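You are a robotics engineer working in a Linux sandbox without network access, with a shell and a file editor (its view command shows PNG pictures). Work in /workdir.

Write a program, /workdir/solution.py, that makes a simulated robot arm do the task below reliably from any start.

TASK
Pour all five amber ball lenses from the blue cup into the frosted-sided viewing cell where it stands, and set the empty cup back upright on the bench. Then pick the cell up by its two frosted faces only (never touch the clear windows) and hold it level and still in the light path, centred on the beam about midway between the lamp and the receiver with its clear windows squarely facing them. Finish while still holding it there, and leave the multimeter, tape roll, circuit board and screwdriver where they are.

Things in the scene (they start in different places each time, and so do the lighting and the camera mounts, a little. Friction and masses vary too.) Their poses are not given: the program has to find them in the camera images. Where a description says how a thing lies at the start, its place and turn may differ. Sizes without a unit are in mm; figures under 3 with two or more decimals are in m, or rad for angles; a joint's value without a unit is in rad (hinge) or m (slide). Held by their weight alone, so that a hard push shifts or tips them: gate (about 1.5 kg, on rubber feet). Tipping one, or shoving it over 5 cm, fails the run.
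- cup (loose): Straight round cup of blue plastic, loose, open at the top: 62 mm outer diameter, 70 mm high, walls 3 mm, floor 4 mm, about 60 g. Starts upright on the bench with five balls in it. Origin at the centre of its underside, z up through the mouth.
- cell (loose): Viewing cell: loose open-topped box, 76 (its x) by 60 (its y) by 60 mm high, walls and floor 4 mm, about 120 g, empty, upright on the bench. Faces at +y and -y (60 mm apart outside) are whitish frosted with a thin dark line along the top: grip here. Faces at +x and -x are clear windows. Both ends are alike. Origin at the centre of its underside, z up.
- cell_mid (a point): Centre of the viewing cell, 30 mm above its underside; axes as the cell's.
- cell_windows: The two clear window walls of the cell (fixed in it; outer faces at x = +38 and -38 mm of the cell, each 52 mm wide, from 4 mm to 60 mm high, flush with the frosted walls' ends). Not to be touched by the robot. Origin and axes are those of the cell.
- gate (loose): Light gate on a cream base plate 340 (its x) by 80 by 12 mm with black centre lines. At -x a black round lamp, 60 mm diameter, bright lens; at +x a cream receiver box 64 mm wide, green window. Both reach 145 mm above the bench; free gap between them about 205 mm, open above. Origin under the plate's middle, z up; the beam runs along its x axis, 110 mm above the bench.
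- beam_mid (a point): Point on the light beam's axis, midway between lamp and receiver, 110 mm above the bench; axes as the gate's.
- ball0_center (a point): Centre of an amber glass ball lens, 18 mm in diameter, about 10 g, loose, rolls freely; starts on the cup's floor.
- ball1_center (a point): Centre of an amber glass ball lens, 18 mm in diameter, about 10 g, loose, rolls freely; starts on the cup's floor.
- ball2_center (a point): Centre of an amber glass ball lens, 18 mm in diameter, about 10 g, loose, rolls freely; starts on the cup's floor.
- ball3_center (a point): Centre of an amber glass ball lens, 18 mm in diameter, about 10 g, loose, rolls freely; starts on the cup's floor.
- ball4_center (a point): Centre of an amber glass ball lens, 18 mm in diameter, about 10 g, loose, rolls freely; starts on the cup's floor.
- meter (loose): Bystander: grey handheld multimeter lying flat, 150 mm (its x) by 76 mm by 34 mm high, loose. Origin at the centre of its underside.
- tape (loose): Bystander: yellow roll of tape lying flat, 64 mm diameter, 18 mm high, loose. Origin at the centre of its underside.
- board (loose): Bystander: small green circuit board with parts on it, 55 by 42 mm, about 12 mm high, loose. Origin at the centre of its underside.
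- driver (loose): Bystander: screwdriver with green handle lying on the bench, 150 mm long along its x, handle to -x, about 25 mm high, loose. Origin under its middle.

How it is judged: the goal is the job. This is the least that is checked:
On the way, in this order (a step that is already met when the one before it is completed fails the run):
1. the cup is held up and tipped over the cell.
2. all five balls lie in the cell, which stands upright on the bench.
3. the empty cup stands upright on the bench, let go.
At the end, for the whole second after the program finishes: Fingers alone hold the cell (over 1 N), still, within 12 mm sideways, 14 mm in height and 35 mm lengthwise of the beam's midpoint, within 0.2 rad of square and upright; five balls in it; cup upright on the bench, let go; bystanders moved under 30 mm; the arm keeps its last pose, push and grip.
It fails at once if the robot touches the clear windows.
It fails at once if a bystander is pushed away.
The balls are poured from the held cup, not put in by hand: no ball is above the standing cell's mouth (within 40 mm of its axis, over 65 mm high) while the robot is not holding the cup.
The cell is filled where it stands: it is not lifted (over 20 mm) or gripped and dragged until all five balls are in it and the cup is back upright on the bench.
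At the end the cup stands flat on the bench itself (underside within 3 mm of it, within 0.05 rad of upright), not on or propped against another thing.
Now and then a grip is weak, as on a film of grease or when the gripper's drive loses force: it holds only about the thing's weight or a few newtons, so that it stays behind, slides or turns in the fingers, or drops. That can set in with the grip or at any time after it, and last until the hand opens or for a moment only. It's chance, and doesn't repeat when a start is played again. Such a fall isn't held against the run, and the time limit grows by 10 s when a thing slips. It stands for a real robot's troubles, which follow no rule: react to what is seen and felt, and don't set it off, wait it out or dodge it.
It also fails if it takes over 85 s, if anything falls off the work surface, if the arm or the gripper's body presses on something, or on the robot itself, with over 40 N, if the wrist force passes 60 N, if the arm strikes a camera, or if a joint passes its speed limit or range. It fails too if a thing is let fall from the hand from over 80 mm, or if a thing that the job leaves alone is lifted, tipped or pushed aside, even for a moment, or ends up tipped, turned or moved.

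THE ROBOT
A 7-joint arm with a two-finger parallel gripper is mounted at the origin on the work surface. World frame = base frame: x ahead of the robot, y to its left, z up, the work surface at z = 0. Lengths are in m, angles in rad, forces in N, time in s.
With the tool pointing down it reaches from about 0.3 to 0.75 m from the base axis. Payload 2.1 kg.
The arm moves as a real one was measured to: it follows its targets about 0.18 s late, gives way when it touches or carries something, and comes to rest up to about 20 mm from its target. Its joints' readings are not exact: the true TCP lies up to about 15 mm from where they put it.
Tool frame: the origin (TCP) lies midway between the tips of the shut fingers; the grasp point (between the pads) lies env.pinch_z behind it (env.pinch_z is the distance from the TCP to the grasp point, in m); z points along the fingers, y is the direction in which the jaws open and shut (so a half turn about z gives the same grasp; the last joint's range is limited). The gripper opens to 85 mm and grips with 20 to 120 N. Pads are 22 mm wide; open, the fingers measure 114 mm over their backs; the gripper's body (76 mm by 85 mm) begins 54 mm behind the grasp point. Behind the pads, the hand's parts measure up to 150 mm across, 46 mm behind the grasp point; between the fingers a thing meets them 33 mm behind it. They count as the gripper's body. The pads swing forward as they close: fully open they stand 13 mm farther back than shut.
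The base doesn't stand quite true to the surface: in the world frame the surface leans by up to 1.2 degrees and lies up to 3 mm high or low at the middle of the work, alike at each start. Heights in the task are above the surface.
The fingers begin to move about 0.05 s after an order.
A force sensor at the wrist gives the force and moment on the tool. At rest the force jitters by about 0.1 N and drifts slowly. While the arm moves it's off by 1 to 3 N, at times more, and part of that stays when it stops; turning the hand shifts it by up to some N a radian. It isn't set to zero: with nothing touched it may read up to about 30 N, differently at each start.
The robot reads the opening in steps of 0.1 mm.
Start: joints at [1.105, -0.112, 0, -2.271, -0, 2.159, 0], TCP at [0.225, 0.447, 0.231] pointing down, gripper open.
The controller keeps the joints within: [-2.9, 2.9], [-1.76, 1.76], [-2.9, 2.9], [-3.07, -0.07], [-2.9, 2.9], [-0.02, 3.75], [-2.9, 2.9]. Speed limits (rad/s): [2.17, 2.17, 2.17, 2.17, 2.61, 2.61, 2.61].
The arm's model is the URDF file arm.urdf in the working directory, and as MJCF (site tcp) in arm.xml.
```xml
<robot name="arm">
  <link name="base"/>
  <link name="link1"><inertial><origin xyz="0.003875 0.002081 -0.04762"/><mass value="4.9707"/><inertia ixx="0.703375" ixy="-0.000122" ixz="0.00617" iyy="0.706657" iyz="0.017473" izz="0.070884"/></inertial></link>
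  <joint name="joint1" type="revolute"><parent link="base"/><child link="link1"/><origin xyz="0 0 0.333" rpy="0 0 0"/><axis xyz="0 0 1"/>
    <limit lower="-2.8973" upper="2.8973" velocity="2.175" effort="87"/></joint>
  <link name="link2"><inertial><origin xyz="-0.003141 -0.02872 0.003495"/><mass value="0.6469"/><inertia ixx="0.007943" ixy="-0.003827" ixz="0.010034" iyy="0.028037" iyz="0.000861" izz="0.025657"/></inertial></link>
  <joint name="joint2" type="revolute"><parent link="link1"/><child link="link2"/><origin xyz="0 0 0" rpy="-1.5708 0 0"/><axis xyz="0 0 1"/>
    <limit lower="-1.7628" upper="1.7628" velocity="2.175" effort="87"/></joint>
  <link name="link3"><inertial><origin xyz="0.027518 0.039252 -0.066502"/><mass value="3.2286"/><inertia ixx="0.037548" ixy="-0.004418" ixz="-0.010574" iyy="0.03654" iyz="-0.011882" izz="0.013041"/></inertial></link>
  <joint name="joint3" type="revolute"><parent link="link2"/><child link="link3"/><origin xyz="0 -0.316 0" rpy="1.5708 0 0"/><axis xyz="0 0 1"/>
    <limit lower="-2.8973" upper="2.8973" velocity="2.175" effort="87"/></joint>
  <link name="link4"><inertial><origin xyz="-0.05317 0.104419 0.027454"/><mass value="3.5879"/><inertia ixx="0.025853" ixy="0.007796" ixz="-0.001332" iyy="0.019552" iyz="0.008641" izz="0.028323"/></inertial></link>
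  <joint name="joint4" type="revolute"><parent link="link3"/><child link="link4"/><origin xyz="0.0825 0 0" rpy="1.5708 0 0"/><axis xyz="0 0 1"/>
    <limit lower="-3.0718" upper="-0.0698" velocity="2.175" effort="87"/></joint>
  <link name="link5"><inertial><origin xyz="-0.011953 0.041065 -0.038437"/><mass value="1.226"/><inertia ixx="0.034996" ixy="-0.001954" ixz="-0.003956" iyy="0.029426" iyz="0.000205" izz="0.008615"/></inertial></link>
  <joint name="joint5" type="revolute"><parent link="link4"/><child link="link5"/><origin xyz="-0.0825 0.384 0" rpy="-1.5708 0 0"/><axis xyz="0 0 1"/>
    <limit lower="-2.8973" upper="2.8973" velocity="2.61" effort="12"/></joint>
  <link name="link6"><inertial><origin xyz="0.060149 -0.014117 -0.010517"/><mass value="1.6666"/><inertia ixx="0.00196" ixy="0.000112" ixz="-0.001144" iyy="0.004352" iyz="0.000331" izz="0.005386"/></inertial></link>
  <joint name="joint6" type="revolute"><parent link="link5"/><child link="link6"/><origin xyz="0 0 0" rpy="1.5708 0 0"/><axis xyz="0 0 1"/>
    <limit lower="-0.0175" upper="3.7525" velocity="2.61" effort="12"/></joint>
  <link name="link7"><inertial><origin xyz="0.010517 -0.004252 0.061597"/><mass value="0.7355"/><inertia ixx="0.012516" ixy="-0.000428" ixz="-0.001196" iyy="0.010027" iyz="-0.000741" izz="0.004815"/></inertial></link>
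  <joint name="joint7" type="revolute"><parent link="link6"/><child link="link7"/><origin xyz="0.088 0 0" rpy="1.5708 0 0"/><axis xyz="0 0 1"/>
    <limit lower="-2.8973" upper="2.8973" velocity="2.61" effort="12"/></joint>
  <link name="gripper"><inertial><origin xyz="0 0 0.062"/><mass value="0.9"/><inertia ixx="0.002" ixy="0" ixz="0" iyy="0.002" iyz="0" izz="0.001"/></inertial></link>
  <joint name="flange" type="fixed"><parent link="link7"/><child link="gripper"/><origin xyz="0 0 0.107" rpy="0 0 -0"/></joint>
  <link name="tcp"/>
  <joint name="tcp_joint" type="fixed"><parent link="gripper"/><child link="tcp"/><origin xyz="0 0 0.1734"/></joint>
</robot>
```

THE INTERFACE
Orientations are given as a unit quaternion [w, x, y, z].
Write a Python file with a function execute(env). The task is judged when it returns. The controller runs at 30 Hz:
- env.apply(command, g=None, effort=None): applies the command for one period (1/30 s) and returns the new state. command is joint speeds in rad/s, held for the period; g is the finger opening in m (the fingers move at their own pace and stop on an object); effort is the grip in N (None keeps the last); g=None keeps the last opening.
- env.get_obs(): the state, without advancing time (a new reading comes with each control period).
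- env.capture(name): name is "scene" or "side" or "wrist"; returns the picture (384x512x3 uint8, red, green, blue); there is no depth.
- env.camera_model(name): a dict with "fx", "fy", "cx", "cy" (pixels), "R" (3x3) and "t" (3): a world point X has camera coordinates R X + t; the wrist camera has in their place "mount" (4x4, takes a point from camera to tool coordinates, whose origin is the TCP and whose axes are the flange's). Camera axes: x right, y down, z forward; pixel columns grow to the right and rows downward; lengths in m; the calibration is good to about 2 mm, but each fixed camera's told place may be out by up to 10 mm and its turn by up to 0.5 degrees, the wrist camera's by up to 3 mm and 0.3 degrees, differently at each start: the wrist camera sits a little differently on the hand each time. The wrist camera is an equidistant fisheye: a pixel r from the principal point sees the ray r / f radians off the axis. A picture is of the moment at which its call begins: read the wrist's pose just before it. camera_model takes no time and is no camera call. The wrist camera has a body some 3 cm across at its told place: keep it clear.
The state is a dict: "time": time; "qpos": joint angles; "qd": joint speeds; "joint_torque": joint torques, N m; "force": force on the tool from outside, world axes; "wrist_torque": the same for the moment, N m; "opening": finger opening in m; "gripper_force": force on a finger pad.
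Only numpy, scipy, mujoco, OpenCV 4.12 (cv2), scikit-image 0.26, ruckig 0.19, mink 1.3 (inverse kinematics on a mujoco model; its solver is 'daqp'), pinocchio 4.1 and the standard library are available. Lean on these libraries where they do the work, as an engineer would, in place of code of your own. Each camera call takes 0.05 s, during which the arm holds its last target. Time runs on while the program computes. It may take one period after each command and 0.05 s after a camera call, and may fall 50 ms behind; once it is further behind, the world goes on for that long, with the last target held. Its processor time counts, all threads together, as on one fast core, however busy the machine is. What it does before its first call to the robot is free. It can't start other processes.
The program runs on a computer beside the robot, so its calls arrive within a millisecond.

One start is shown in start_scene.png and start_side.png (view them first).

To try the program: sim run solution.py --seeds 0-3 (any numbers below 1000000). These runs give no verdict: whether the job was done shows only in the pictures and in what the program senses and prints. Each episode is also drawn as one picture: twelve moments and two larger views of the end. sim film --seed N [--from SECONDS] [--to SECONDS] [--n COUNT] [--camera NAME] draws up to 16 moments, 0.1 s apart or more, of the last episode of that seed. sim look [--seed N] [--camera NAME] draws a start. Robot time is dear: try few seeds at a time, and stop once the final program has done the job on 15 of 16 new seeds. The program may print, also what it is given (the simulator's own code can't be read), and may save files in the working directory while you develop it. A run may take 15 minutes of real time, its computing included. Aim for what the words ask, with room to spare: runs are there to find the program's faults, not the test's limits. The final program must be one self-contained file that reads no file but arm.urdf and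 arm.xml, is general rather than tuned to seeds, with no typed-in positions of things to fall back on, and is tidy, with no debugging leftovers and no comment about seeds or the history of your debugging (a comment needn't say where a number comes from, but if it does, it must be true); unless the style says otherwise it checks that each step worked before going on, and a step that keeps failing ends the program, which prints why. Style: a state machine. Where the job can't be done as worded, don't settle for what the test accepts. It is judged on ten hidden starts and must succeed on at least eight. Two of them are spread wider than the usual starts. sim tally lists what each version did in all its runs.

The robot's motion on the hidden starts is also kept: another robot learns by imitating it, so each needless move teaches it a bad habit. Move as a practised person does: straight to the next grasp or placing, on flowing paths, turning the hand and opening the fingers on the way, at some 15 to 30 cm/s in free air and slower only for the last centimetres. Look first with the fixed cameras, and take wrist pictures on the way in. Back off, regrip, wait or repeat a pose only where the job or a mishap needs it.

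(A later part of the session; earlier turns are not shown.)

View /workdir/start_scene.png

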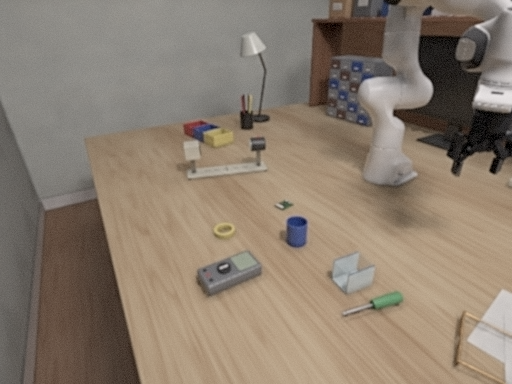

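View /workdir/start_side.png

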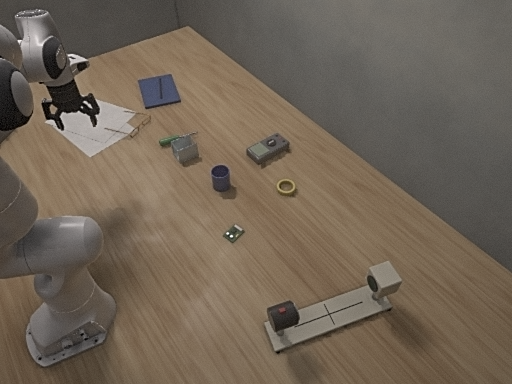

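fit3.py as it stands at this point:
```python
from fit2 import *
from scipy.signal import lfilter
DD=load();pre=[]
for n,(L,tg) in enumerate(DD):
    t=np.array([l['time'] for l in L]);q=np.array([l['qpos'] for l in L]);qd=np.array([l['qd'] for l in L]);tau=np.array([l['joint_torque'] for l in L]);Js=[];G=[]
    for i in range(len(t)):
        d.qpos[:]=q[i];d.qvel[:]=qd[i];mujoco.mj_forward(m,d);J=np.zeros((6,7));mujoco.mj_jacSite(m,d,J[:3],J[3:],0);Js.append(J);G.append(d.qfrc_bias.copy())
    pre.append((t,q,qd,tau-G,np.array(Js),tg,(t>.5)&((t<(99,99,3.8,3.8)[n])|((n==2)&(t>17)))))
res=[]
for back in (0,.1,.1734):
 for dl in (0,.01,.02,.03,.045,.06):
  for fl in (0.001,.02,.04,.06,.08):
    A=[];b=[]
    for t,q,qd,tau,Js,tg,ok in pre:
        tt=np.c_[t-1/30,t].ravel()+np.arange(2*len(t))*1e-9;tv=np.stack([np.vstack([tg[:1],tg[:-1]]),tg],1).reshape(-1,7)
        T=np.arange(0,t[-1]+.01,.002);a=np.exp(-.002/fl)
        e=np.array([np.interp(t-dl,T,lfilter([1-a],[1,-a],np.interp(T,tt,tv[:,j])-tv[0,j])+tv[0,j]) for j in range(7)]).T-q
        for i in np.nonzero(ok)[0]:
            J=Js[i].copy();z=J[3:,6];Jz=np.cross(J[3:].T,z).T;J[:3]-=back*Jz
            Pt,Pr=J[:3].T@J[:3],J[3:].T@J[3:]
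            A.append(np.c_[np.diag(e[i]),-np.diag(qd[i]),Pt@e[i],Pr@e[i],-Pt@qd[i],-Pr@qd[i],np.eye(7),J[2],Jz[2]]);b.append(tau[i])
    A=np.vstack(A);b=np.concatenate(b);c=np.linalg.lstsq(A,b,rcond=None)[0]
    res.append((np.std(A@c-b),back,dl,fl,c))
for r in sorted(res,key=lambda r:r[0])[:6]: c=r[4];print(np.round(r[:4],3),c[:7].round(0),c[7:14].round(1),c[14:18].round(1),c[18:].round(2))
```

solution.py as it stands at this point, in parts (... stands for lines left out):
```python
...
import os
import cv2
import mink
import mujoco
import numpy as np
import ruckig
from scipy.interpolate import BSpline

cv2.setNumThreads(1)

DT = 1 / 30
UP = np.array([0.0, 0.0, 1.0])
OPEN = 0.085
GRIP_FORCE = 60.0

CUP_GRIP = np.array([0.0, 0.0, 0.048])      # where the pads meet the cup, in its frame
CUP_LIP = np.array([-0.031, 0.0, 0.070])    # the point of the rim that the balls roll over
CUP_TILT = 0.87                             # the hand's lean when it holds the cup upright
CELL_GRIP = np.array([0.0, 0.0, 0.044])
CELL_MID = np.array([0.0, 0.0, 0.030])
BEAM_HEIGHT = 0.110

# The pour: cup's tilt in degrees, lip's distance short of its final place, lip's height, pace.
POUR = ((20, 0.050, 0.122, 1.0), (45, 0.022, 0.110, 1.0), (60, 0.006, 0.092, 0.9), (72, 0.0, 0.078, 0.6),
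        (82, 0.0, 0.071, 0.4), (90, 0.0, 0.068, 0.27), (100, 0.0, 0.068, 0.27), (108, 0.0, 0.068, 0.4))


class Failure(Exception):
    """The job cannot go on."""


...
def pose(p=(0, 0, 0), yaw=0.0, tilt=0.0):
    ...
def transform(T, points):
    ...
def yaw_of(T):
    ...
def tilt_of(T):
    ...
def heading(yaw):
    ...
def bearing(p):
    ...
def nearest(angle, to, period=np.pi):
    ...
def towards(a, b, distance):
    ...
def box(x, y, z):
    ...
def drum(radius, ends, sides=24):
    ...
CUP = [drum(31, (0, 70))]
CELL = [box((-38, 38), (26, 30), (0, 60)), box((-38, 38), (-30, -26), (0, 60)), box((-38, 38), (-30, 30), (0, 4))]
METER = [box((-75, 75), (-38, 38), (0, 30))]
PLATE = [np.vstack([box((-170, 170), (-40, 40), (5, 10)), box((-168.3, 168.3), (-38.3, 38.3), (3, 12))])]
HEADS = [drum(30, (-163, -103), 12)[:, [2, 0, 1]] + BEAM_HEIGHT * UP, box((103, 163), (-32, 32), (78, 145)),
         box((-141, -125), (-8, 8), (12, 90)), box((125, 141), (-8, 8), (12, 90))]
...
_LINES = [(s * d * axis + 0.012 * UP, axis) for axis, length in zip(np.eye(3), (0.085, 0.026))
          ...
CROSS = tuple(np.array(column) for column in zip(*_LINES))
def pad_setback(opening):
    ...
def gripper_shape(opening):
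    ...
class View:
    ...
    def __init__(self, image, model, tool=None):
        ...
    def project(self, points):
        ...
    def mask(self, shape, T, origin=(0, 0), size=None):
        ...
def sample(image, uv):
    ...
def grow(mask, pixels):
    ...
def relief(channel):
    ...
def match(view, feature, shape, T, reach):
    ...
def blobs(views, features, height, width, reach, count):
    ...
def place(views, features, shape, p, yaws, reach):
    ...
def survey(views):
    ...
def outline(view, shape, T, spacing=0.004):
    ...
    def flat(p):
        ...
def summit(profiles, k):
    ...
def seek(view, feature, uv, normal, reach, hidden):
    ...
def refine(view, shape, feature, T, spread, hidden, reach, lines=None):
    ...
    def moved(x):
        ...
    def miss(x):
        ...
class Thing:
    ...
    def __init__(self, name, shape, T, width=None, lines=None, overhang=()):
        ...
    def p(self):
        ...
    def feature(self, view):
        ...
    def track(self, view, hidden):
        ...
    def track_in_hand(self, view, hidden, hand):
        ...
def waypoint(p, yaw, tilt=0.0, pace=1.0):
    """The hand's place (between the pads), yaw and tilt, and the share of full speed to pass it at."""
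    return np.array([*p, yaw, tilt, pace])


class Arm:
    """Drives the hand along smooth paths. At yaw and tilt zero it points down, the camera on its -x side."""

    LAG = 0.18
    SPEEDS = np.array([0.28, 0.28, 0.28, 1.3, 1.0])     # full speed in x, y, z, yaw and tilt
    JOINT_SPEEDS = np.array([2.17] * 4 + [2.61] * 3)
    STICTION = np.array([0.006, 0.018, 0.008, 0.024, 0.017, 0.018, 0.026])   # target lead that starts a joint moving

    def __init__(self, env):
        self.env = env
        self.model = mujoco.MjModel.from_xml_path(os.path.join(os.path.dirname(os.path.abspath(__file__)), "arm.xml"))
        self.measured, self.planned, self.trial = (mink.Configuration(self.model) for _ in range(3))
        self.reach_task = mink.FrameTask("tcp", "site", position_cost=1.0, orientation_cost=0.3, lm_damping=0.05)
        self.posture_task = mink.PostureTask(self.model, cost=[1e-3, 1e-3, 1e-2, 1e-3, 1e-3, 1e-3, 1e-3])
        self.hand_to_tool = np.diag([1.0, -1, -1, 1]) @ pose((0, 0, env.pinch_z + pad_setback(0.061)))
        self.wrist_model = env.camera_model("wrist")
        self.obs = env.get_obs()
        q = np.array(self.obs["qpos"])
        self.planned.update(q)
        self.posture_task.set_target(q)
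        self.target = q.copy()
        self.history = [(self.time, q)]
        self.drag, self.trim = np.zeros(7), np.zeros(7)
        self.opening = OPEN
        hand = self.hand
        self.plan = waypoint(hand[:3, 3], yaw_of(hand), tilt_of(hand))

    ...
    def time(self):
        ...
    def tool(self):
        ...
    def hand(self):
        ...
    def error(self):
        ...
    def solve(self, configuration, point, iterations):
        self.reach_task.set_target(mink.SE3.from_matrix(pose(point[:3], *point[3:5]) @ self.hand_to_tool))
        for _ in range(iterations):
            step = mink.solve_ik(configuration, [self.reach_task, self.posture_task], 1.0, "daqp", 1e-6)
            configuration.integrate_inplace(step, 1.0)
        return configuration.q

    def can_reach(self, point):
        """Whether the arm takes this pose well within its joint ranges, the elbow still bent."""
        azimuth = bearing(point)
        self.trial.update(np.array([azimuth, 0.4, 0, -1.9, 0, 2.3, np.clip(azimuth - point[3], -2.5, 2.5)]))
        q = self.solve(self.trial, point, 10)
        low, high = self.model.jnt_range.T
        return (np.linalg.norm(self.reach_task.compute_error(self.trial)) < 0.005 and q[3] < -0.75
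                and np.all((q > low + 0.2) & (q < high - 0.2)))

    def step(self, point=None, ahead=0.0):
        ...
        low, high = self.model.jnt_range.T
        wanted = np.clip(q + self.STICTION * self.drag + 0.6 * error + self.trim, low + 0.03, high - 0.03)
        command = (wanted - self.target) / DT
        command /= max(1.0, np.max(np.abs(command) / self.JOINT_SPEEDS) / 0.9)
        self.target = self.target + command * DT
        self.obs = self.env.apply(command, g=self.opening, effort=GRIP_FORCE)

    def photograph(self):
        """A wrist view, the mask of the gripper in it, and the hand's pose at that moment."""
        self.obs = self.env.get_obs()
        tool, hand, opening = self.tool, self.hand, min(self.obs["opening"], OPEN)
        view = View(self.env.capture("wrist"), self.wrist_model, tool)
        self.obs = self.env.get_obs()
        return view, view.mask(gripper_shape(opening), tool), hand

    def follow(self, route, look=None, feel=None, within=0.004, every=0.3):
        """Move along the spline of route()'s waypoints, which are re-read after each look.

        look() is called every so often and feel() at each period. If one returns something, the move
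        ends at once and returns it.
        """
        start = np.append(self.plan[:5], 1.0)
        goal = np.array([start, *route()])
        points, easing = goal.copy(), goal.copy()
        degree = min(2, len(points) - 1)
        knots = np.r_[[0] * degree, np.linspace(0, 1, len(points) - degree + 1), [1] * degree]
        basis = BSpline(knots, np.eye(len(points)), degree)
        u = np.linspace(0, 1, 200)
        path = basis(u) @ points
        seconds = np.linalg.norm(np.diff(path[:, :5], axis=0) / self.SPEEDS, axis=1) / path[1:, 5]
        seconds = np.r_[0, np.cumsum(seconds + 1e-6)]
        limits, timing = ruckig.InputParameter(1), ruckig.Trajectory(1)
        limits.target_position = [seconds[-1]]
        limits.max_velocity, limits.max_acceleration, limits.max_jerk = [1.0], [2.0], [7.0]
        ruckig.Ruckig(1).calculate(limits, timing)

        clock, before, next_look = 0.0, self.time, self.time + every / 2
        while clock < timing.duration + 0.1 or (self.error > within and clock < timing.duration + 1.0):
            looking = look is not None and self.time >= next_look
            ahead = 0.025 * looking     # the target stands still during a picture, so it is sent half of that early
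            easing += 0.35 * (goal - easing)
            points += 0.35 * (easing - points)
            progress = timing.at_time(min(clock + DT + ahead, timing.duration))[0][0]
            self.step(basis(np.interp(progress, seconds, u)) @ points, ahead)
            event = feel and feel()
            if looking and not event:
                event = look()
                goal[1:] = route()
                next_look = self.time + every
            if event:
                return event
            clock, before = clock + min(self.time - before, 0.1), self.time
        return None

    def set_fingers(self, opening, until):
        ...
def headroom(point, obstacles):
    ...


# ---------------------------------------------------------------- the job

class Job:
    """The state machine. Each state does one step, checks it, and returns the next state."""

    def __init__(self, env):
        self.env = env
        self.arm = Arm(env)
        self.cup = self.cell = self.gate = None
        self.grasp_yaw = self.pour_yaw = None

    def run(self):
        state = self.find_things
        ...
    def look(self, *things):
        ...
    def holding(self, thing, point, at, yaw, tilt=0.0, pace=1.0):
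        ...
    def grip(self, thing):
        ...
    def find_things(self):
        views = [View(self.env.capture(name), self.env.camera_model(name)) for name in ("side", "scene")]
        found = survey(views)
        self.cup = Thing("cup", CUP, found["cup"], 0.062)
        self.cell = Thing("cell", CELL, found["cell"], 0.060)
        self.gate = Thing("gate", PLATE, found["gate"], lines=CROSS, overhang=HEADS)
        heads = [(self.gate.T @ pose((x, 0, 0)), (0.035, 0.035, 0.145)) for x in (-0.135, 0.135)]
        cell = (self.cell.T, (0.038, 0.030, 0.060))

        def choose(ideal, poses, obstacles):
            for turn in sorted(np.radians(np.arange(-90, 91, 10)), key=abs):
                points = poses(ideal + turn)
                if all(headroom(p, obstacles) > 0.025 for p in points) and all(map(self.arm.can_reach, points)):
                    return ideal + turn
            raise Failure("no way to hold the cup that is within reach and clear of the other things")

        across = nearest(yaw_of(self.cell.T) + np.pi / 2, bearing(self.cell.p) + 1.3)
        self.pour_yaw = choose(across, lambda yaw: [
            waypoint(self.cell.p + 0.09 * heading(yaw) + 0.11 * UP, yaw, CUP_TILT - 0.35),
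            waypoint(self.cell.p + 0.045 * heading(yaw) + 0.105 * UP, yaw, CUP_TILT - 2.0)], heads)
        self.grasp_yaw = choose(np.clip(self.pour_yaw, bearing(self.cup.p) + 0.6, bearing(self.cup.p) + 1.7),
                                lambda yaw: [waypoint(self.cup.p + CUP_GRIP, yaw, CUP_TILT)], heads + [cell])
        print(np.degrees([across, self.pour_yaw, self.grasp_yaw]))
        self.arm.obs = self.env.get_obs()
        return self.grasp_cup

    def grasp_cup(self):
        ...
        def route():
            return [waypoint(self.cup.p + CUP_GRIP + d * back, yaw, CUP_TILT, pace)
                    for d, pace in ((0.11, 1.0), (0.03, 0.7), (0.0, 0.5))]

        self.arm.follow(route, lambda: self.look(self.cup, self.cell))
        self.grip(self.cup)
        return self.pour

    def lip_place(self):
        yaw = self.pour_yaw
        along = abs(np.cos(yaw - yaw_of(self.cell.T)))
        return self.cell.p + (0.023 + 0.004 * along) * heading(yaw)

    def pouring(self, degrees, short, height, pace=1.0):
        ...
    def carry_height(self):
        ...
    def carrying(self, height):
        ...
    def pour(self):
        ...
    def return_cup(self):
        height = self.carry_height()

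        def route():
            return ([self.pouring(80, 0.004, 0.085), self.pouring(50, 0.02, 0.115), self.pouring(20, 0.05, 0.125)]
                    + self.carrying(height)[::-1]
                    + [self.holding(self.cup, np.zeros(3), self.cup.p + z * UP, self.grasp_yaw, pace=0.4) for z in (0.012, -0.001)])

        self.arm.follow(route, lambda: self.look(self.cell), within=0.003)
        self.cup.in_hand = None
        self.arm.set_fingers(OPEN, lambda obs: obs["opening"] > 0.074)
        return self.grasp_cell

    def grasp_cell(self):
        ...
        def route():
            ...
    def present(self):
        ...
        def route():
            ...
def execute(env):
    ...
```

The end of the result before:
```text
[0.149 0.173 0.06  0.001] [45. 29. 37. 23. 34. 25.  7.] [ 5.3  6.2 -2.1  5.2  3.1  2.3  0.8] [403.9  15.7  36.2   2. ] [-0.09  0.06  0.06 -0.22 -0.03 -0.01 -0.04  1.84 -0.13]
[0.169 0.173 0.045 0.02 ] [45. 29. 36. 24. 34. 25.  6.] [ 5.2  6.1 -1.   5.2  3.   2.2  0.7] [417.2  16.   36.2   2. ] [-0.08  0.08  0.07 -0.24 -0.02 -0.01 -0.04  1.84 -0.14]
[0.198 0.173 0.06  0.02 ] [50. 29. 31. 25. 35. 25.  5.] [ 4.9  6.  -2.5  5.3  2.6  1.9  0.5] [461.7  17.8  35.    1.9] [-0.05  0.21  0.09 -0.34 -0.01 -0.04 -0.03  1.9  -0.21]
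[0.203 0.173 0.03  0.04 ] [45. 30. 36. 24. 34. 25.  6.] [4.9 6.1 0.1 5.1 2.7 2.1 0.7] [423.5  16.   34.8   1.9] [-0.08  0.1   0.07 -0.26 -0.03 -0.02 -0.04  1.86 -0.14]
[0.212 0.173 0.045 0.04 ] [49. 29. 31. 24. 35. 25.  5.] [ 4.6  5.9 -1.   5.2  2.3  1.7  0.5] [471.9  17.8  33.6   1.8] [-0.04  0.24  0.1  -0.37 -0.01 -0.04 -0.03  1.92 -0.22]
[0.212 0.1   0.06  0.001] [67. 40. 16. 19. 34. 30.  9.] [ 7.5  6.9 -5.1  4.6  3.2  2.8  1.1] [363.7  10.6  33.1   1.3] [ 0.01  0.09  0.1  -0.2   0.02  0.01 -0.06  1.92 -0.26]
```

```bash
cd /workdir; sed -i 's/for back in (0,.1,.1734)/for back in (.1734,)/; s/for dl in (0,.01,.02,.03,.045,.06)/for dl in (.05,.055,.06,.065,.07,.075,.08)/; s/for fl in (0.001,.02,.04,.06,.08)/for fl in (.001,.01)/' fit3.py; cat >> fit3.py <<'E'
for t,q,qd,tau,Js,tg,ok in pre:
    qdd=np.gradient(qd,t,axis=0);Ma=[]
    for i in range(len(t)):
        d.qpos[:]=q[i];mujoco.mj_forward(m,d);r=np.zeros(7);mujoco.mj_mulM(m,d,r,qdd[i]);Ma.append(r)
    f=tau-np.array(Ma)-1.84*Js[:,2]+.04*0
    print([ (round(float(np.median(f[ok&(qd[:,j]>.04),j])),2) if (ok&(qd[:,j]>.04)).any() else None, round(float(np.median(f[ok&(qd[:,j]<-.04),j])),2) if (ok&(qd[:,j]<-.04)).any() else None) for j in range(7)])
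E
python fit3.py
```

```text
[0.14  0.173 0.065 0.001] [46. 29. 35. 24. 35. 25.  6.] [ 5.2  6.1 -3.1  5.3  3.   2.2  0.7] [418.1  16.3  36.    2. ] [-0.08  0.11  0.06 -0.26 -0.02 -0.02 -0.04  1.87 -0.16]
[0.149 0.173 0.06  0.001] [45. 29. 37. 23. 34. 25.  7.] [ 5.3  6.2 -2.1  5.2  3.1  2.3  0.8] [403.9  15.7  36.2   2. ] [-0.09  0.06  0.06 -0.22 -0.03 -0.01 -0.04  1.84 -0.13]
[0.15  0.173 0.055 0.01 ] [46. 29. 36. 24. 35. 25.  6.] [ 5.2  6.1 -1.9  5.3  3.   2.2  0.7] [417.2  16.1  36.3   2. ] [-0.08  0.09  0.07 -0.24 -0.02 -0.02 -0.04  1.84 -0.15]
[0.153 0.173 0.06  0.01 ] [47. 29. 34. 24. 35. 25.  6.] [ 5.1  6.1 -2.5  5.3  2.9  2.1  0.6] [432.3  16.7  36.1   2. ] [-0.07  0.13  0.07 -0.28 -0.02 -0.02 -0.03  1.87 -0.17]
[0.153 0.173 0.07  0.001] [48. 29. 34. 24. 35. 25.  6.] [ 5.1  6.1 -3.2  5.3  2.9  2.1  0.6] [433.8  16.9  35.8   2. ] [-0.07  0.14  0.07 -0.29 -0.02 -0.03 -0.03  1.88 -0.18]
[0.162 0.173 0.05  0.01 ] [44. 29. 38. 23. 34. 25.  7.] [ 5.3  6.2 -1.5  5.2  3.1  2.3  0.8] [400.5  15.5  36.2   2. ] [-0.1   0.04  0.06 -0.2  -0.03 -0.01 -0.04  1.82 -0.12]
[(0.02, -1.63), (0.32, -2.11), (None, None), (1.2, -0.74), (0.89, -0.89), (0.47, -0.76), (0.56, -0.51)]
[(0.14, -1.55), (0.24, -2.05), (None, -1.26), (1.2, -0.77), (0.87, -0.88), (0.56, -0.8), (0.54, -0.52)]
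[(0.27, -1.52), (0.32, -2.17), (None, -0.84), (1.23, -0.84), (0.95, -0.82), (0.34, -0.75), (0.52, -0.51)]
[(None, -1.44), (0.24, None), (None, None), (1.2, -0.75), (None, -0.84), (0.52, -0.75), (0.51, -0.51)]
```

```bash
cd /workdir; python - <<'E'
s=open('solution.py').read()
a=s.index("    LAG = 0.18");b=s.index("    def __init__(self, env):\n        self.env = env\n        self.model")
s=s[:a]+'''    LAG = 0.18                                          # the arm is steered to run this long behind the plan
    SPEEDS = np.array([0.28, 0.28, 0.28, 1.2, 0.9])     # full speed in x, y, z, yaw and tilt
    JOINT_SPEEDS = np.array([2.17] * 4 + [2.61] * 3)
    # The arm's response, fitted to its logged torques: a delay, springs and dampers at the joints and
    # at the flange, and dry friction that is not alike in both directions.
    DELAY = 0.06
    JOINT_SPRING, FLANGE_SPRING = np.diag([40.0, 30, 50, 25, 35, 25, 10]), np.repeat([400.0, 15], 3)
    JOINT_DAMPER, FLANGE_DAMPER = np.diag([4.0, 6, 5, 5, 3, 2, 1]), np.repeat([37.0, 2], 3)
    FRICTION = np.array([0.8, 1.15, 0.7, 0.95, 0.85, 0.6, 0.5])
    FRICTION_BIAS = np.array([-0.7, -0.9, -0.3, 0.2, 0.0, -0.12, 0.0])

'''+s[b:]
a=s.index("    def can_reach");b=s.index("    def photograph")
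s=s[:a]+'''    def can_reach(self, points):
        """Whether the arm passes through these waypoints well within its joint ranges, the elbow still bent."""
        azimuth = bearing(points[0])
        self.trial.update(np.array([azimuth, 0.4, 0, -1.9, 0, 2.3, np.clip(azimuth - points[0][3], -2.5, 2.5)]))
        self.solve(self.trial, points[0], 3)
        low, high = self.model.jnt_range.T
        for point in points:
            q = self.solve(self.trial, point, 4)
            if (np.linalg.norm(self.reach_task.compute_error(self.trial)) > 0.005 or q[3] > -0.85
                    or np.any((q < low + 0.2) | (q > high - 0.2))):
                return False
        return True

    def planned_at(self, *times):
        stamps, past = zip(*self.history)
        return np.array([np.interp(times, stamps, joint) for joint in np.transpose(past)]).T

    def lead(self, speed, acceleration):
        """How far the joint targets must lead the joints for them to move like this."""
        data, J, inertial = self.planned.data, np.zeros((6, 7)), np.zeros(7)
        mujoco.mj_jacBody(self.model, data, J[:3], J[3:], self.model.body("gripper").id)
        mujoco.mj_crb(self.model, data)
        mujoco.mj_mulM(self.model, data, inertial, acceleration)
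        torque = (inertial + (self.JOINT_DAMPER + J.T * self.FLANGE_DAMPER @ J) @ speed
                  + self.FRICTION * self.drag + self.FRICTION_BIAS)
        return np.linalg.solve(self.JOINT_SPRING + J.T * self.FLANGE_SPRING @ J, torque)

    def step(self, point=None, ahead=0.0):
        """One control period towards a point of the plan."""
        if point is not None:
            self.plan = point
        now, h = self.time + DT + ahead, self.LAG - self.DELAY
        self.history = self.history[-15:] + [(now, self.solve(self.planned, self.plan, 2))]
        early, q, late, due = self.planned_at(now - 2 * h, now - h, now, self.time - self.LAG)
        speed, error = (late - early) / (2 * h), due - self.obs["qpos"]
        self.drag = np.clip(self.drag + (speed + KD * error) * DT / DZ, -1, 1)
        self.trim = np.clip(self.trim + KI * DT * np.clip(error, -0.004, 0.004), -0.012, 0.012)
        wanted = q + self.lead(speed, (late - 2 * q + early) / h ** 2) + KP * error + self.trim
        low, high = self.model.jnt_range.T
        command = (np.clip(wanted, low + 0.03, high - 0.03) - self.target) / DT
        command /= max(1.0, np.max(np.abs(command) / self.JOINT_SPEEDS) / 0.9)
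        self.target = self.target + command * DT
        self.obs = self.env.apply(command, g=self.opening, effort=GRIP_FORCE)

'''+s[b:]
s=s.replace("DT = 1 / 30\n","DT = 1 / 30\nKP, KI, KD, DZ = 0.6, 1.5, 3.0, 0.002\n")
s=s.replace("POUR = ((20, 0.050, 0.122, 1.0), (45, 0.022, 0.110, 1.0), (60, 0.006, 0.092, 0.9), (72, 0.0, 0.078, 0.6),\n        (82, 0.0, 0.071, 0.4), (90, 0.0, 0.068, 0.27), (100, 0.0, 0.068, 0.27), (108, 0.0, 0.068, 0.4))",
"POUR = ((60, 0.008, 0.096, 0.8), (72, 0.0, 0.080, 0.6), (82, 0.0, 0.072, 0.4), (90, 0.0, 0.069, 0.3),\n        (100, 0.0, 0.069, 0.3), (108, 0.0, 0.069, 0.4))")
a=s.index("        def choose(ideal");b=s.index("        print(np.degrees([across")
s=s[:a]+'''        def choose(ideal, route, obstacles):
            for turn in sorted(np.radians(np.arange(-90, 91, 10)), key=abs):
                points = route(ideal + turn)
                if all(headroom(p, obstacles) > 0.025 for p in points) and self.arm.can_reach(points):
                    return ideal + turn
            raise Failure("no way to hold the cup that is within reach and clear of the other things")

        self.cup.in_hand = pose(tilt=-CUP_TILT) @ pose(-CUP_GRIP)
        across = nearest(yaw_of(self.cell.T) + np.pi / 2, bearing(self.cell.p) + 1.3)
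        self.pour_yaw = choose(np.clip(across, bearing(self.cell.p) + YLO, bearing(self.cell.p) + YHI), lambda yaw: [
            self.pouring(yaw, *row) for row in ((30, 0.04, 0.14), (70, 0.0, 0.08), (115, 0.0, 0.069))], heads)
        self.grasp_yaw = choose(np.clip(self.pour_yaw, bearing(self.cup.p) + 0.7, bearing(self.cup.p) + 1.7), lambda yaw: [
            waypoint(self.cup.p + CUP_GRIP + d * (UP + 0.5 * heading(yaw)), yaw, CUP_TILT) for d in (0.07, 0.0)], heads + [cell])
        self.cup.in_hand = None
        self.across = across
'''+s[b:]
a=s.index("    def lip_place");b=s.index("        self.cup.in_hand = None\n        self.arm.set_fingers(OPEN")
s=s[:a]+'''    def pouring(self, yaw, degrees, short, height, pace=1.0):
        """The waypoint with the cup tipped this far, its lip this far short of its place inside the cell's near wall."""
        back = 0.022 + 0.004 * abs(np.cos(yaw - yaw_of(self.cell.T))) + short
        return self.holding(self.cup, CUP_LIP, self.cell.p + back * heading(yaw) + height * UP, yaw, -np.radians(degrees), pace)

    def carry_height(self):
        """How high the cup's underside travels: over the cell if it has to cross it, else over the bystanders."""
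        way = np.linspace(self.cup.p, self.cell.p + 0.11 * heading(self.pour_yaw), 30)
        return 0.082 if np.min(np.linalg.norm((way - self.cell.p)[:, :2], axis=1)) < 0.10 else 0.058

    def carrying(self, height):
        """Waypoints from above the cup's place on the bench to the cell's edge, tipping the cup on the way."""
        heel = CUP_LIP * [1, 1, 0]
        above = self.cup.p + heel[0] * heading(self.grasp_yaw) + height * UP
        entry = self.cell.p + 0.085 * heading(self.pour_yaw) + height * UP
        turn = self.pour_yaw - self.grasp_yaw
        return [self.holding(self.cup, heel, p, self.grasp_yaw + share * turn, -np.radians(degrees))
                for p, share, degrees in ((above - 0.2 * height * UP, 0.0, 0), (towards(above, entry, 0.07), 0.25, 2),
                                          (towards(entry, above, 0.07), 0.8, 25), (entry, 1.0, 45))]

    def pour(self):
        height = self.carry_height()
        self.arm.follow(lambda: self.carrying(height) + [self.pouring(self.pour_yaw, *row) for row in POUR], lambda: self.look(self.cell))
        for _ in range(6):
            self.arm.step()
        self.look(self.cell)
        return self.return_cup

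    def return_cup(self):
        height = self.carry_height()

        def route():
            return ([self.pouring(self.pour_yaw, 85, 0.004, 0.082), self.pouring(self.pour_yaw, 62, 0.012, 0.105)]
                    + self.carrying(height)[::-1]
                    + [self.holding(self.cup, np.zeros(3), self.cup.p + z * UP, self.grasp_yaw, pace=0.4) for z in (0.012, -0.001)])

        self.arm.follow(route, lambda: self.look(self.cell), within=0.003)
'''+s[b:]
s=s.replace("KP, KI, KD, DZ =","YLO, YHI = 0.8, 2.0\nKP, KI, KD, DZ =")
s=s.replace("degree = min(2, len(points) - 1)","degree = min(DEG, len(points) - 1)").replace("YLO, YHI = ","DEG = 2\nJ3 = 1e-2\nYLO, YHI = ").replace("1e-3, 1e-3, 1e-2, 1e-3","1e-3, 1e-3, J3, 1e-3")
open('solution.py','w').write(s)
E
cat > fake.py <<'E'
import numpy as np,mujoco,sys,io,contextlib,pickle
import solution as S
from multiprocessing import Pool
np.set_printoptions(precision=2,suppress=True,linewidth=170)
class Env:
    pinch_z=.0187
    def __init__(s,r):
        s.m=m=mujoco.MjModel.from_xml_path('arm.xml');m.opt.gravity[:]=0;m.opt.timestep=1/300;m.opt.integrator=3
        m.dof_frictionloss[:]=np.array([.83,1.18,.75,1,.88,.63,.52])*r.uniform(.9,1.1,7);m.dof_damping[:]=[4,6,5,5,3,2,1];m.dof_solimp[:,:2]=.999;m.dof_solref[:,0]=.007
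        s.d=mujoco.MjData(m);s.d.qpos[:]=[1.105,-.112,0,-2.271,0,2.159,0];s.tg=s.d.qpos.copy();s.buf=[s.tg.copy()]*18;s.t=0;s.J=np.zeros((6,7));s.op=.085;s.g=.085;s.log=[];s.r=r
    def run(s,n,c):
        m,d,J=s.m,s.d,s.J
        for _ in range(n):
            s.tg=s.tg+c/300;s.buf.append(s.tg);e=s.buf.pop(0)-d.qpos;mujoco.mj_step1(m,d);mujoco.mj_jacBody(m,d,J[:3],J[3:],8)
            d.qfrc_applied[:]=S.Arm.JOINT_SPRING@e+J.T@(S.Arm.FLANGE_SPRING*(J@e)-S.Arm.FLANGE_DAMPER*(J@d.qvel))+d.qfrc_bias-np.array([-.72,-.9,-.3,.22,0,-.13,0])-J[2]*1.3*(s.g==0)
            mujoco.mj_step2(m,d)
        s.t+=n/300;s.op=np.clip(s.op+(1 if s.g>s.op else -1)*.13*n/300,.061,.085)
    def get_obs(s): return dict(time=s.t,qpos=s.d.qpos+s.r.normal(0,5e-5,7),qd=s.d.qvel.copy(),opening=s.op,gripper_force=60.*(s.op<=.061),force=np.zeros(3))
    def apply(s,c,g=None,effort=None):
        s.g=g;s.run(10,c);o=s.get_obs();a=s.job.arm;s.log.append(dict(o,cmd=c,plan=a.plan.copy(),ref=a.history[-1],st=s.state));return o
    def capture(s,n): s.run(15,np.zeros(7))
    def camera_model(s,n): pass
def layout(k):
    r=np.random.default_rng(k);w=.03*(k%4==3)
    while True:
        a,b=[np.array([r.uniform(.41-w,.69+w),r.uniform(-.09-w,.42+w),0]) for _ in range(2)];g=S.pose((r.uniform(.44-w,.66+w),r.uniform(-.42-w,-.16),0),r.uniform(-.3-5*w,.3+5*w))
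        gd=lambda p:np.linalg.norm(np.maximum(abs(S.transform(np.linalg.inv(g),p))[:2]-[.17,.04],0))
        if np.linalg.norm(a-b)>.165 and max(np.hypot(*a[:2]),np.hypot(*b[:2]))<.73+w and min(gd(a),gd(b))>.11: return dict(cup=S.pose(a),cell=S.pose(b,r.uniform(-1-10*w,1+10*w)),gate=g),r
def trial(a):
    k,par=a
    for n,v in par.items(): setattr(S,n,v)
    lay,r=layout(k);E=Env(r);S.View=lambda *a:None;S.survey=lambda v:{k:v.copy() for k,v in lay.items()}
    def look(s,*t): E.capture('w');s.arm.obs=E.get_obs()
    S.Job.look=look;E.state='';J=E.job=S.Job(E);st=J.find_things
    try:
        with contextlib.redirect_stdout(io.StringIO()):
            while st: E.state=st.__name__;st=st()
    except S.Failure as f: return k,None,lay
    L=E.log;t=np.array([l['time'] for l in L]);d=E.d;p=[]
    for l in L: d.qpos[:]=l['qpos'];mujoco.mj_kinematics(E.m,d);p.append(d.site_xpos[0]-.0247*d.site_xmat[0].reshape(3,3)[:,2])
    pl=np.array([l['plan'] for l in L]);rt=[l['ref'][0] for l in L]
    e=1000*np.linalg.norm(np.array(p)-np.array([np.interp(t-S.Arm.LAG,rt,pl[:,k]) for k in range(3)]).T,axis=1)
    q=np.array([l['qpos'] for l in L]);qd=np.array([l['qd'] for l in L]);sp=(abs(qd)/S.Arm.JOINT_SPEEDS).max(1)
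    if par.get('save'): pickle.dump(dict(log=L,pics=[]),open('data/runf.pkl','wb'))
    return k,dict(T=t[-1],rms=np.sqrt((e**2).mean()),emax=e.max(),epour=e[pl[:,4]<-.5].max(),sp=sp.max(),q4=q[:,3].max(),q7=abs(q[:,6]).max(),path=abs(np.diff(q,axis=0)).sum(),dev=abs(np.degrees(S.nearest(J.pour_yaw-J.across,0))),py=np.degrees(J.pour_yaw-S.bearing(lay['cell'][:3,3])),gy=np.degrees(J.grasp_yaw-S.bearing(lay['cup'][:3,3])),at=L[e.argmax()]['st'],spat=L[sp.argmax()]['st']),lay
def batch(n,verbose=False,**par):
    with Pool(4) as p: R=p.map(trial,[(k,par) for k in range(n)])
    G=[r for _,r,_ in R if r]
    print(par,'fail',n-len(G),' '.join('%s %.2f/%.2f'%(k,np.mean([g[k] for g in G]),np.max([g[k] for g in G])) for k in ('T','rms','emax','epour','sp','q4','q7','path','dev')))
    for k,r,lay in R:
        if verbose and (not r or r['emax']>verbose or r['sp']>.8 or r['dev']>45): print(k,lay['cup'][:2,3],lay['cell'][:2,3],round(np.degrees(S.yaw_of(lay['cell']))),lay['gate'][:2,3],r and {a:(round(float(b),2) if not isinstance(b,str) else b) for a,b in r.items()})
E
cat > t8.py <<'E'
from fake import *
batch(40,8)
batch(40,J3=1e-3)
batch(40,DEG=3)
for p in (dict(KP=0.),dict(KP=1.),dict(KI=0.),dict(KD=0.),dict(DZ=.001),dict(DZ=.004)): batch(12,**p)
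batch(12)
trial((1,dict(save=1)))
E
time python t8.py; python show.py f 0 99
```

View /workdir/m.png

```text
{} fail 9 T 20.19/22.67 rms 1.40/1.94 emax 4.67/13.06 epour 2.25/2.97 sp 0.63/0.87 q4 -1.28/-0.51 q7 2.46/2.66 path 28.49/35.54 dev 21.02/57.76
1 [0.45 0.4 ] [ 0.55 -0.03] 48 [ 0.58 -0.22] None
4 [0.67 0.17] [ 0.68 -0.05] -37 [ 0.57 -0.32] {'T': 19.83, 'rms': 1.94, 'emax': 13.06, 'epour': 1.77, 'sp': 0.57, 'q4': -0.51, 'q7': 2.3, 'path': 30.46, 'dev': 10.0, 'py': 66.79, 'gy': 78.49, 'at': 'grasp_cell', 'spat': 'grasp_cell'}
6 [0.5  0.26] [ 0.44 -0.06] 37 [ 0.63 -0.42] None
7 [0.59 0.39] [0.64 0.01] 48 [ 0.49 -0.2 ] None
8 [0.64 0.13] [0.48 0.21] -40 [ 0.57 -0.25] {'T': 20.52, 'rms': 1.4, 'emax': 4.01, 'epour': 1.88, 'sp': 0.81, 'q4': -1.2, 'q7': 2.56, 'path': 31.81, 'dev': 39.61, 'py': 65.84, 'gy': 78.38, 'at': 'return_cup', 'spat': 'return_cup'}
10 [0.5  0.26] [0.45 0.04] -40 [ 0.63 -0.26] None
11 [0.42 0.42] [0.59 0.09] -54 [ 0.55 -0.26] {'T': 20.05, 'rms': 1.39, 'emax': 4.25, 'epour': 2.25, 'sp': 0.57, 'q4': -1.01, 'q7': 2.44, 'path': 30.08, 'dev': 48.45, 'py': 75.84, 'gy': 50.11, 'at': 'return_cup', 'spat': 'return_cup'}
17 [0.58 0.29] [0.41 0.04] 38 [ 0.57 -0.4 ] None
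18 [0.52 0.28] [ 0.49 -0.05] 9 [ 0.65 -0.27] {'T': 18.95, 'rms': 1.61, 'emax': 4.9, 'epour': 2.89, 'sp': 0.87, 'q4': -1.08, 'q7': 2.61, 'path': 31.31, 'dev': 40.0, 'py': 64.4, 'gy': 50.11, 'at': 'return_cup', 'spat': 'return_cup'}
21 [0.44 0.4 ] [0.6  0.01] 41 [ 0.59 -0.16] None
26 [0.55 0.03] [0.43 0.27] -38 [ 0.62 -0.28] {'T': 21.63, 'rms': 1.35, 'emax': 4.25, 'epour': 2.06, 'sp': 0.83, 'q4': -1.68, 'q7': 2.59, 'path': 30.0, 'dev': 46.27, 'py': 65.84, 'gy': 95.28, 'at': 'return_cup', 'spat': 'return_cup'}
27 [0.62 0.06] [0.42 0.06] -45 [ 0.67 -0.22] None
35 [ 0.38 -0.1 ] [0.39 0.21] -51 [ 0.57 -0.42] None
37 [0.61 0.25] [0.43 0.27] -50 [ 0.51 -0.3 ] {'T': 20.93, 'rms': 1.38, 'emax': 4.06, 'epour': 2.49, 'sp': 0.84, 'q4': -1.08, 'q7': 2.59, 'path': 34.53, 'dev': 57.76, 'py': 65.84, 'gy': 75.68, 'at': 'return_cup', 'spat': 'return_cup'}
39 [0.55 0.19] [0.43 0.05] -40 [ 0.57 -0.22] None
{'J3': 0.001} fail 14 T 20.31/22.67 rms 1.33/1.46 emax 4.31/5.64 epour 2.14/2.66 sp 0.54/0.84 q4 -1.35/-0.84 q7 2.43/2.65 path 29.37/37.23 dev 26.67/58.45
{'DEG': 3} fail 9 T 19.93/22.38 rms 1.21/1.77 emax 4.03/13.84 epour 2.25/2.90 sp 0.63/0.87 q4 -1.31/-0.56 q7 2.46/2.66 path 27.81/34.51 dev 21.02/57.76
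{'KP': 0.0} fail 4 T 20.42/21.72 rms 1.53/2.90 emax 6.00/19.96 epour 1.78/2.13 sp 0.60/0.77 q4 -1.12/-0.53 q7 2.40/2.56 path 28.82/33.17 dev 31.76/48.45
{'KP': 1.0} fail 4 T 20.45/21.72 rms 1.85/2.39 emax 5.52/8.61 epour 2.55/3.43 sp 0.62/0.84 q4 -1.09/-0.38 q7 2.40/2.56 path 29.09/33.35 dev 31.76/48.45
{'KI': 0.0} fail 4 T 20.42/21.72 rms 1.83/2.22 emax 4.86/9.05 epour 3.27/3.80 sp 0.60/0.81 q4 -1.11/-0.47 q7 2.40/2.56 path 28.88/33.18 dev 31.76/48.45
{'KD': 0.0} fail 4 T 20.44/21.72 rms 1.59/1.96 emax 5.37/11.33 epour 2.49/3.32 sp 0.60/0.81 q4 -1.11/-0.52 q7 2.40/2.56 path 28.88/33.22 dev 31.76/48.45
{'DZ': 0.001} fail 4 T 20.42/21.72 rms 1.59/3.96 emax 7.28/29.74 epour 1.58/2.03 sp 0.61/0.81 q4 -1.12/-0.56 q7 2.40/2.56 path 28.87/33.21 dev 31.76/48.45
{'DZ': 0.004} fail 4 T 20.44/21.72 rms 1.85/3.38 emax 6.30/18.05 epour 3.16/3.68 sp 0.60/0.81 q4 -1.12/-0.59 q7 2.40/2.56 path 28.91/33.28 dev 31.76/48.45
{} fail 4 T 20.42/21.72 rms 1.44/1.94 emax 5.25/13.06 epour 2.16/2.78 sp 0.59/0.81 q4 -1.11/-0.51 q7 2.40/2.56 path 28.91/33.26 dev 31.76/48.45

real	0m18.077s
user	1m0.586s
sys	0m0.713s
Traceback (most recent call last):
  File "/workdir/show.py", line 5, in <module>
    R=pickle.load(open('data/run%s.pkl'%sys.argv[1],'rb'));L=R['log']
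                  ~~~~^^^^^^^^^^^^^^^^^^^^^^^^^^^^^^^^^^^
FileNotFoundError: [Errno 2] No such file or directory: 'data/runf.pkl'
```

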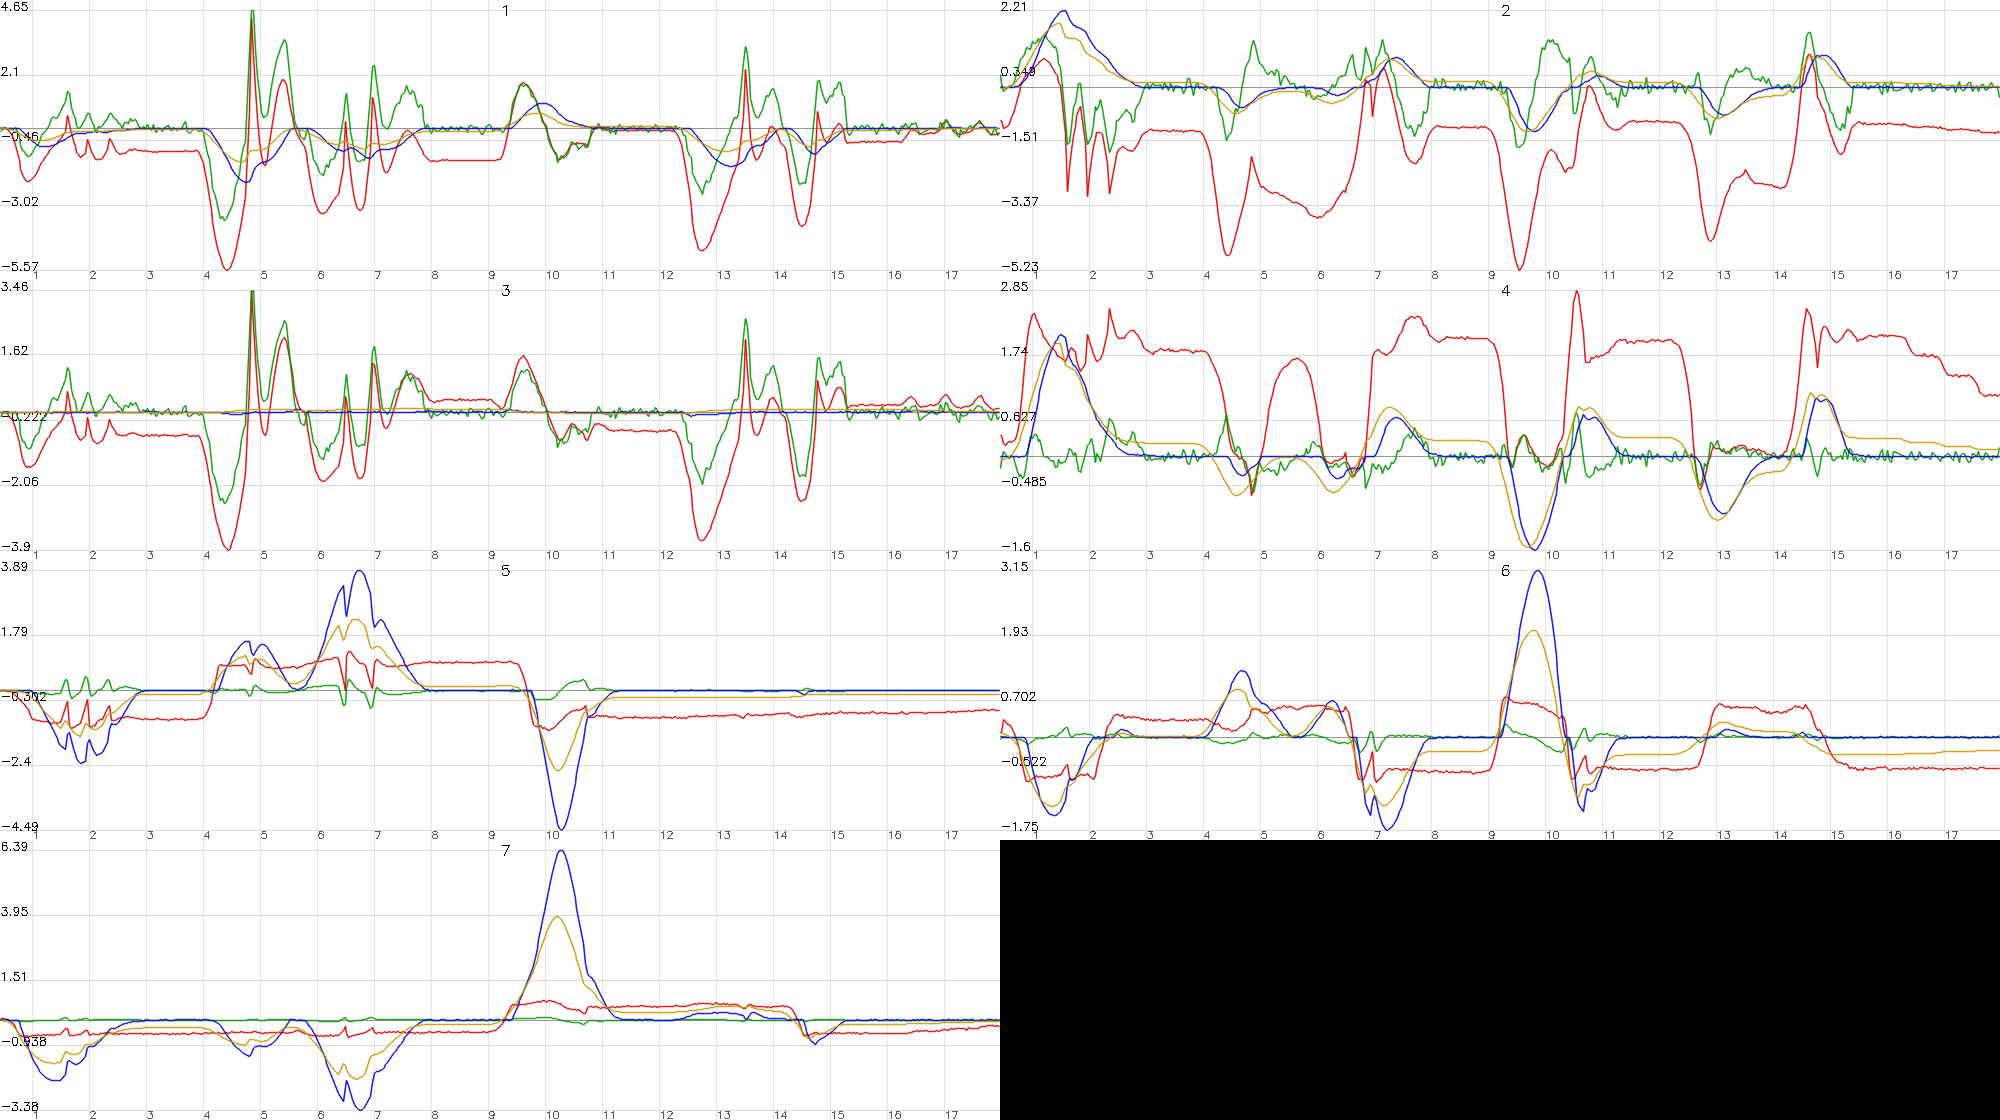

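```bash
cd /workdir; cat > t9.py <<'E'
from fake import *
import mink
E=Env(np.random.default_rng(0));E.camera_model=lambda n:None;A=S.Arm(E)
for r in (.42,.56,.72):
  for rel in (20,45,70,95,120):
    s=''
    for j3 in (-.5,0,.5,1.0):
        y=np.radians(rel);A.trial.update(np.array([0,.4,0,-1.9,0,2.3,-y]));Q=[]
        for tl in np.linspace(.3,-1.05,28):
            A.posture_task.set_target(np.array([0,.4,j3*max(0,(.3-tl)/1.35),-1.9,0,2.3,-y]))
            Q.append(A.solve(A.trial,S.waypoint([r,0,.1]+.05*S.heading(y),y,tl),6).copy())
        Q=np.array(Q);s+=' | %.1f '%j3+str(Q[-1,3:].round(1))+' %.1f'%(abs(np.diff(Q,axis=0)).max()/.05)
    print(r,rel,s)
E
python t9.py
```

```text
0.42 20  | -0.5 [-2.8  2.6  2.3 -2.9] 6.5 | 0.0 [-2.8  2.6  2.3 -2.9] 6.8 | 0.5 [-2.8  2.5  2.4 -2.9] 6.7 | 1.0 [-2.8  2.5  2.4 -2.9] 7.0
0.42 45  | -0.5 [-2.7  1.9  2.2 -2.8] 3.5 | 0.0 [-2.7  1.9  2.2 -2.8] 3.5 | 0.5 [-2.7  1.9  2.3 -2.8] 3.5 | 1.0 [-2.7  1.9  2.4 -2.9] 3.5
0.42 70  | -0.5 [-2.6  1.5  2.  -2.7] 2.4 | 0.0 [-2.6  1.4  2.1 -2.7] 2.4 | 0.5 [-2.6  1.3  2.2 -2.7] 2.4 | 1.0 [-2.6  1.2  2.3 -2.7] 2.4
0.42 95  | -0.5 [-2.4  1.1  1.7 -2.8] 2.0 | 0.0 [-2.4  1.   1.9 -2.7] 2.1 | 0.5 [-2.4  0.9  2.  -2.6] 2.1 | 1.0 [-2.4  0.6  2.2 -2.4] 2.1
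0.42 120  | -0.5 [-2.1  0.8  1.5 -2.9] 2.3 | 0.0 [-2.2  0.7  1.7 -2.8] 2.4 | 0.5 [-2.2  0.5  1.8 -2.6] 2.5 | 1.0 [-2.2  0.1  1.9 -2.4] 2.6
0.56 20  | -0.5 [-2.4  2.5  2.4 -2.7] 4.4 | 0.0 [-2.3  2.5  2.5 -2.8] 5.3 | 0.5 [-2.3  2.5  2.5 -2.9] 7.2 | 1.0 [-2.6  0.2  3.8 -1.4] 16.5
0.56 45  | -0.5 [-2.3  2.   2.2 -2.6] 2.7 | 0.0 [-2.3  1.9  2.3 -2.6] 2.8 | 0.5 [-2.3  1.8  2.5 -2.7] 3.0 | 1.0 [-2.3  1.7  2.7 -2.8] 3.2
0.56 70  | -0.5 [-2.1  1.5  1.9 -2.6] 2.0 | 0.0 [-2.2  1.4  2.1 -2.5] 1.9 | 0.5 [-2.2  1.2  2.3 -2.5] 1.8 | 1.0 [-2.2  0.8  2.6 -2.3] 1.6
0.56 95  | -0.5 [-1.9  1.2  1.6 -2.6] 1.8 | 0.0 [-1.9  1.   1.8 -2.5] 1.6 | 0.5 [-1.9  0.7  2.  -2.4] 1.5 | 1.0 [-2.   0.3  2.2 -2.1] 1.4
0.56 120  | -0.5 [-1.6  0.9  1.3 -2.7] 2.2 | 0.0 [-1.6  0.7  1.5 -2.6] 2.0 | 0.5 [-1.6  0.4  1.6 -2.4] 1.9 | 1.0 [-1.7 -0.   1.7 -2.1] 1.7
0.72 20  | -0.5 [-0.1  1.2  2.4 -1. ] 4.9 | 0.0 [-0.1  0.8  2.5 -1. ] 4.9 | 0.5 [-0.1  0.3  2.5 -1. ] 4.9 | 1.0 [-0.1 -0.2  2.5 -1. ] 4.9
0.72 45  | -0.5 [-1.8  1.9  2.2 -2.3] 4.9 | 0.0 [-1.7  1.7  2.4 -2.3] 4.9 | 0.5 [-1.7  1.5  2.6 -2.3] 4.9 | 1.0 [-1.8  0.8  3.  -2. ] 4.9
0.72 70  | -0.5 [-1.5  1.6  1.8 -2.3] 1.6 | 0.0 [-1.5  1.3  2.  -2.2] 1.4 | 0.5 [-1.6  0.9  2.3 -2.1] 1.2 | 1.0 [-1.6  0.3  2.5 -1.8] 1.1
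0.72 95  | -0.5 [-1.1  1.4  1.4 -2.3] 1.5 | 0.0 [-1.1  1.   1.6 -2.2] 1.2 | 0.5 [-1.1  0.6  1.8 -2.1] 0.9 | 1.0 [-1.2  0.   1.9 -1.9] 1.0
0.72 120  | -0.5 [-0.8  1.2  1.1 -2.4] 3.7 | 0.0 [-0.1  0.7  1.  -2.1] 7.3 | 0.5 [-0.1  0.3  1.1 -2.1] 9.9 | 1.0 [-0.1 -0.1  1.1 -2.1] 10.7
```

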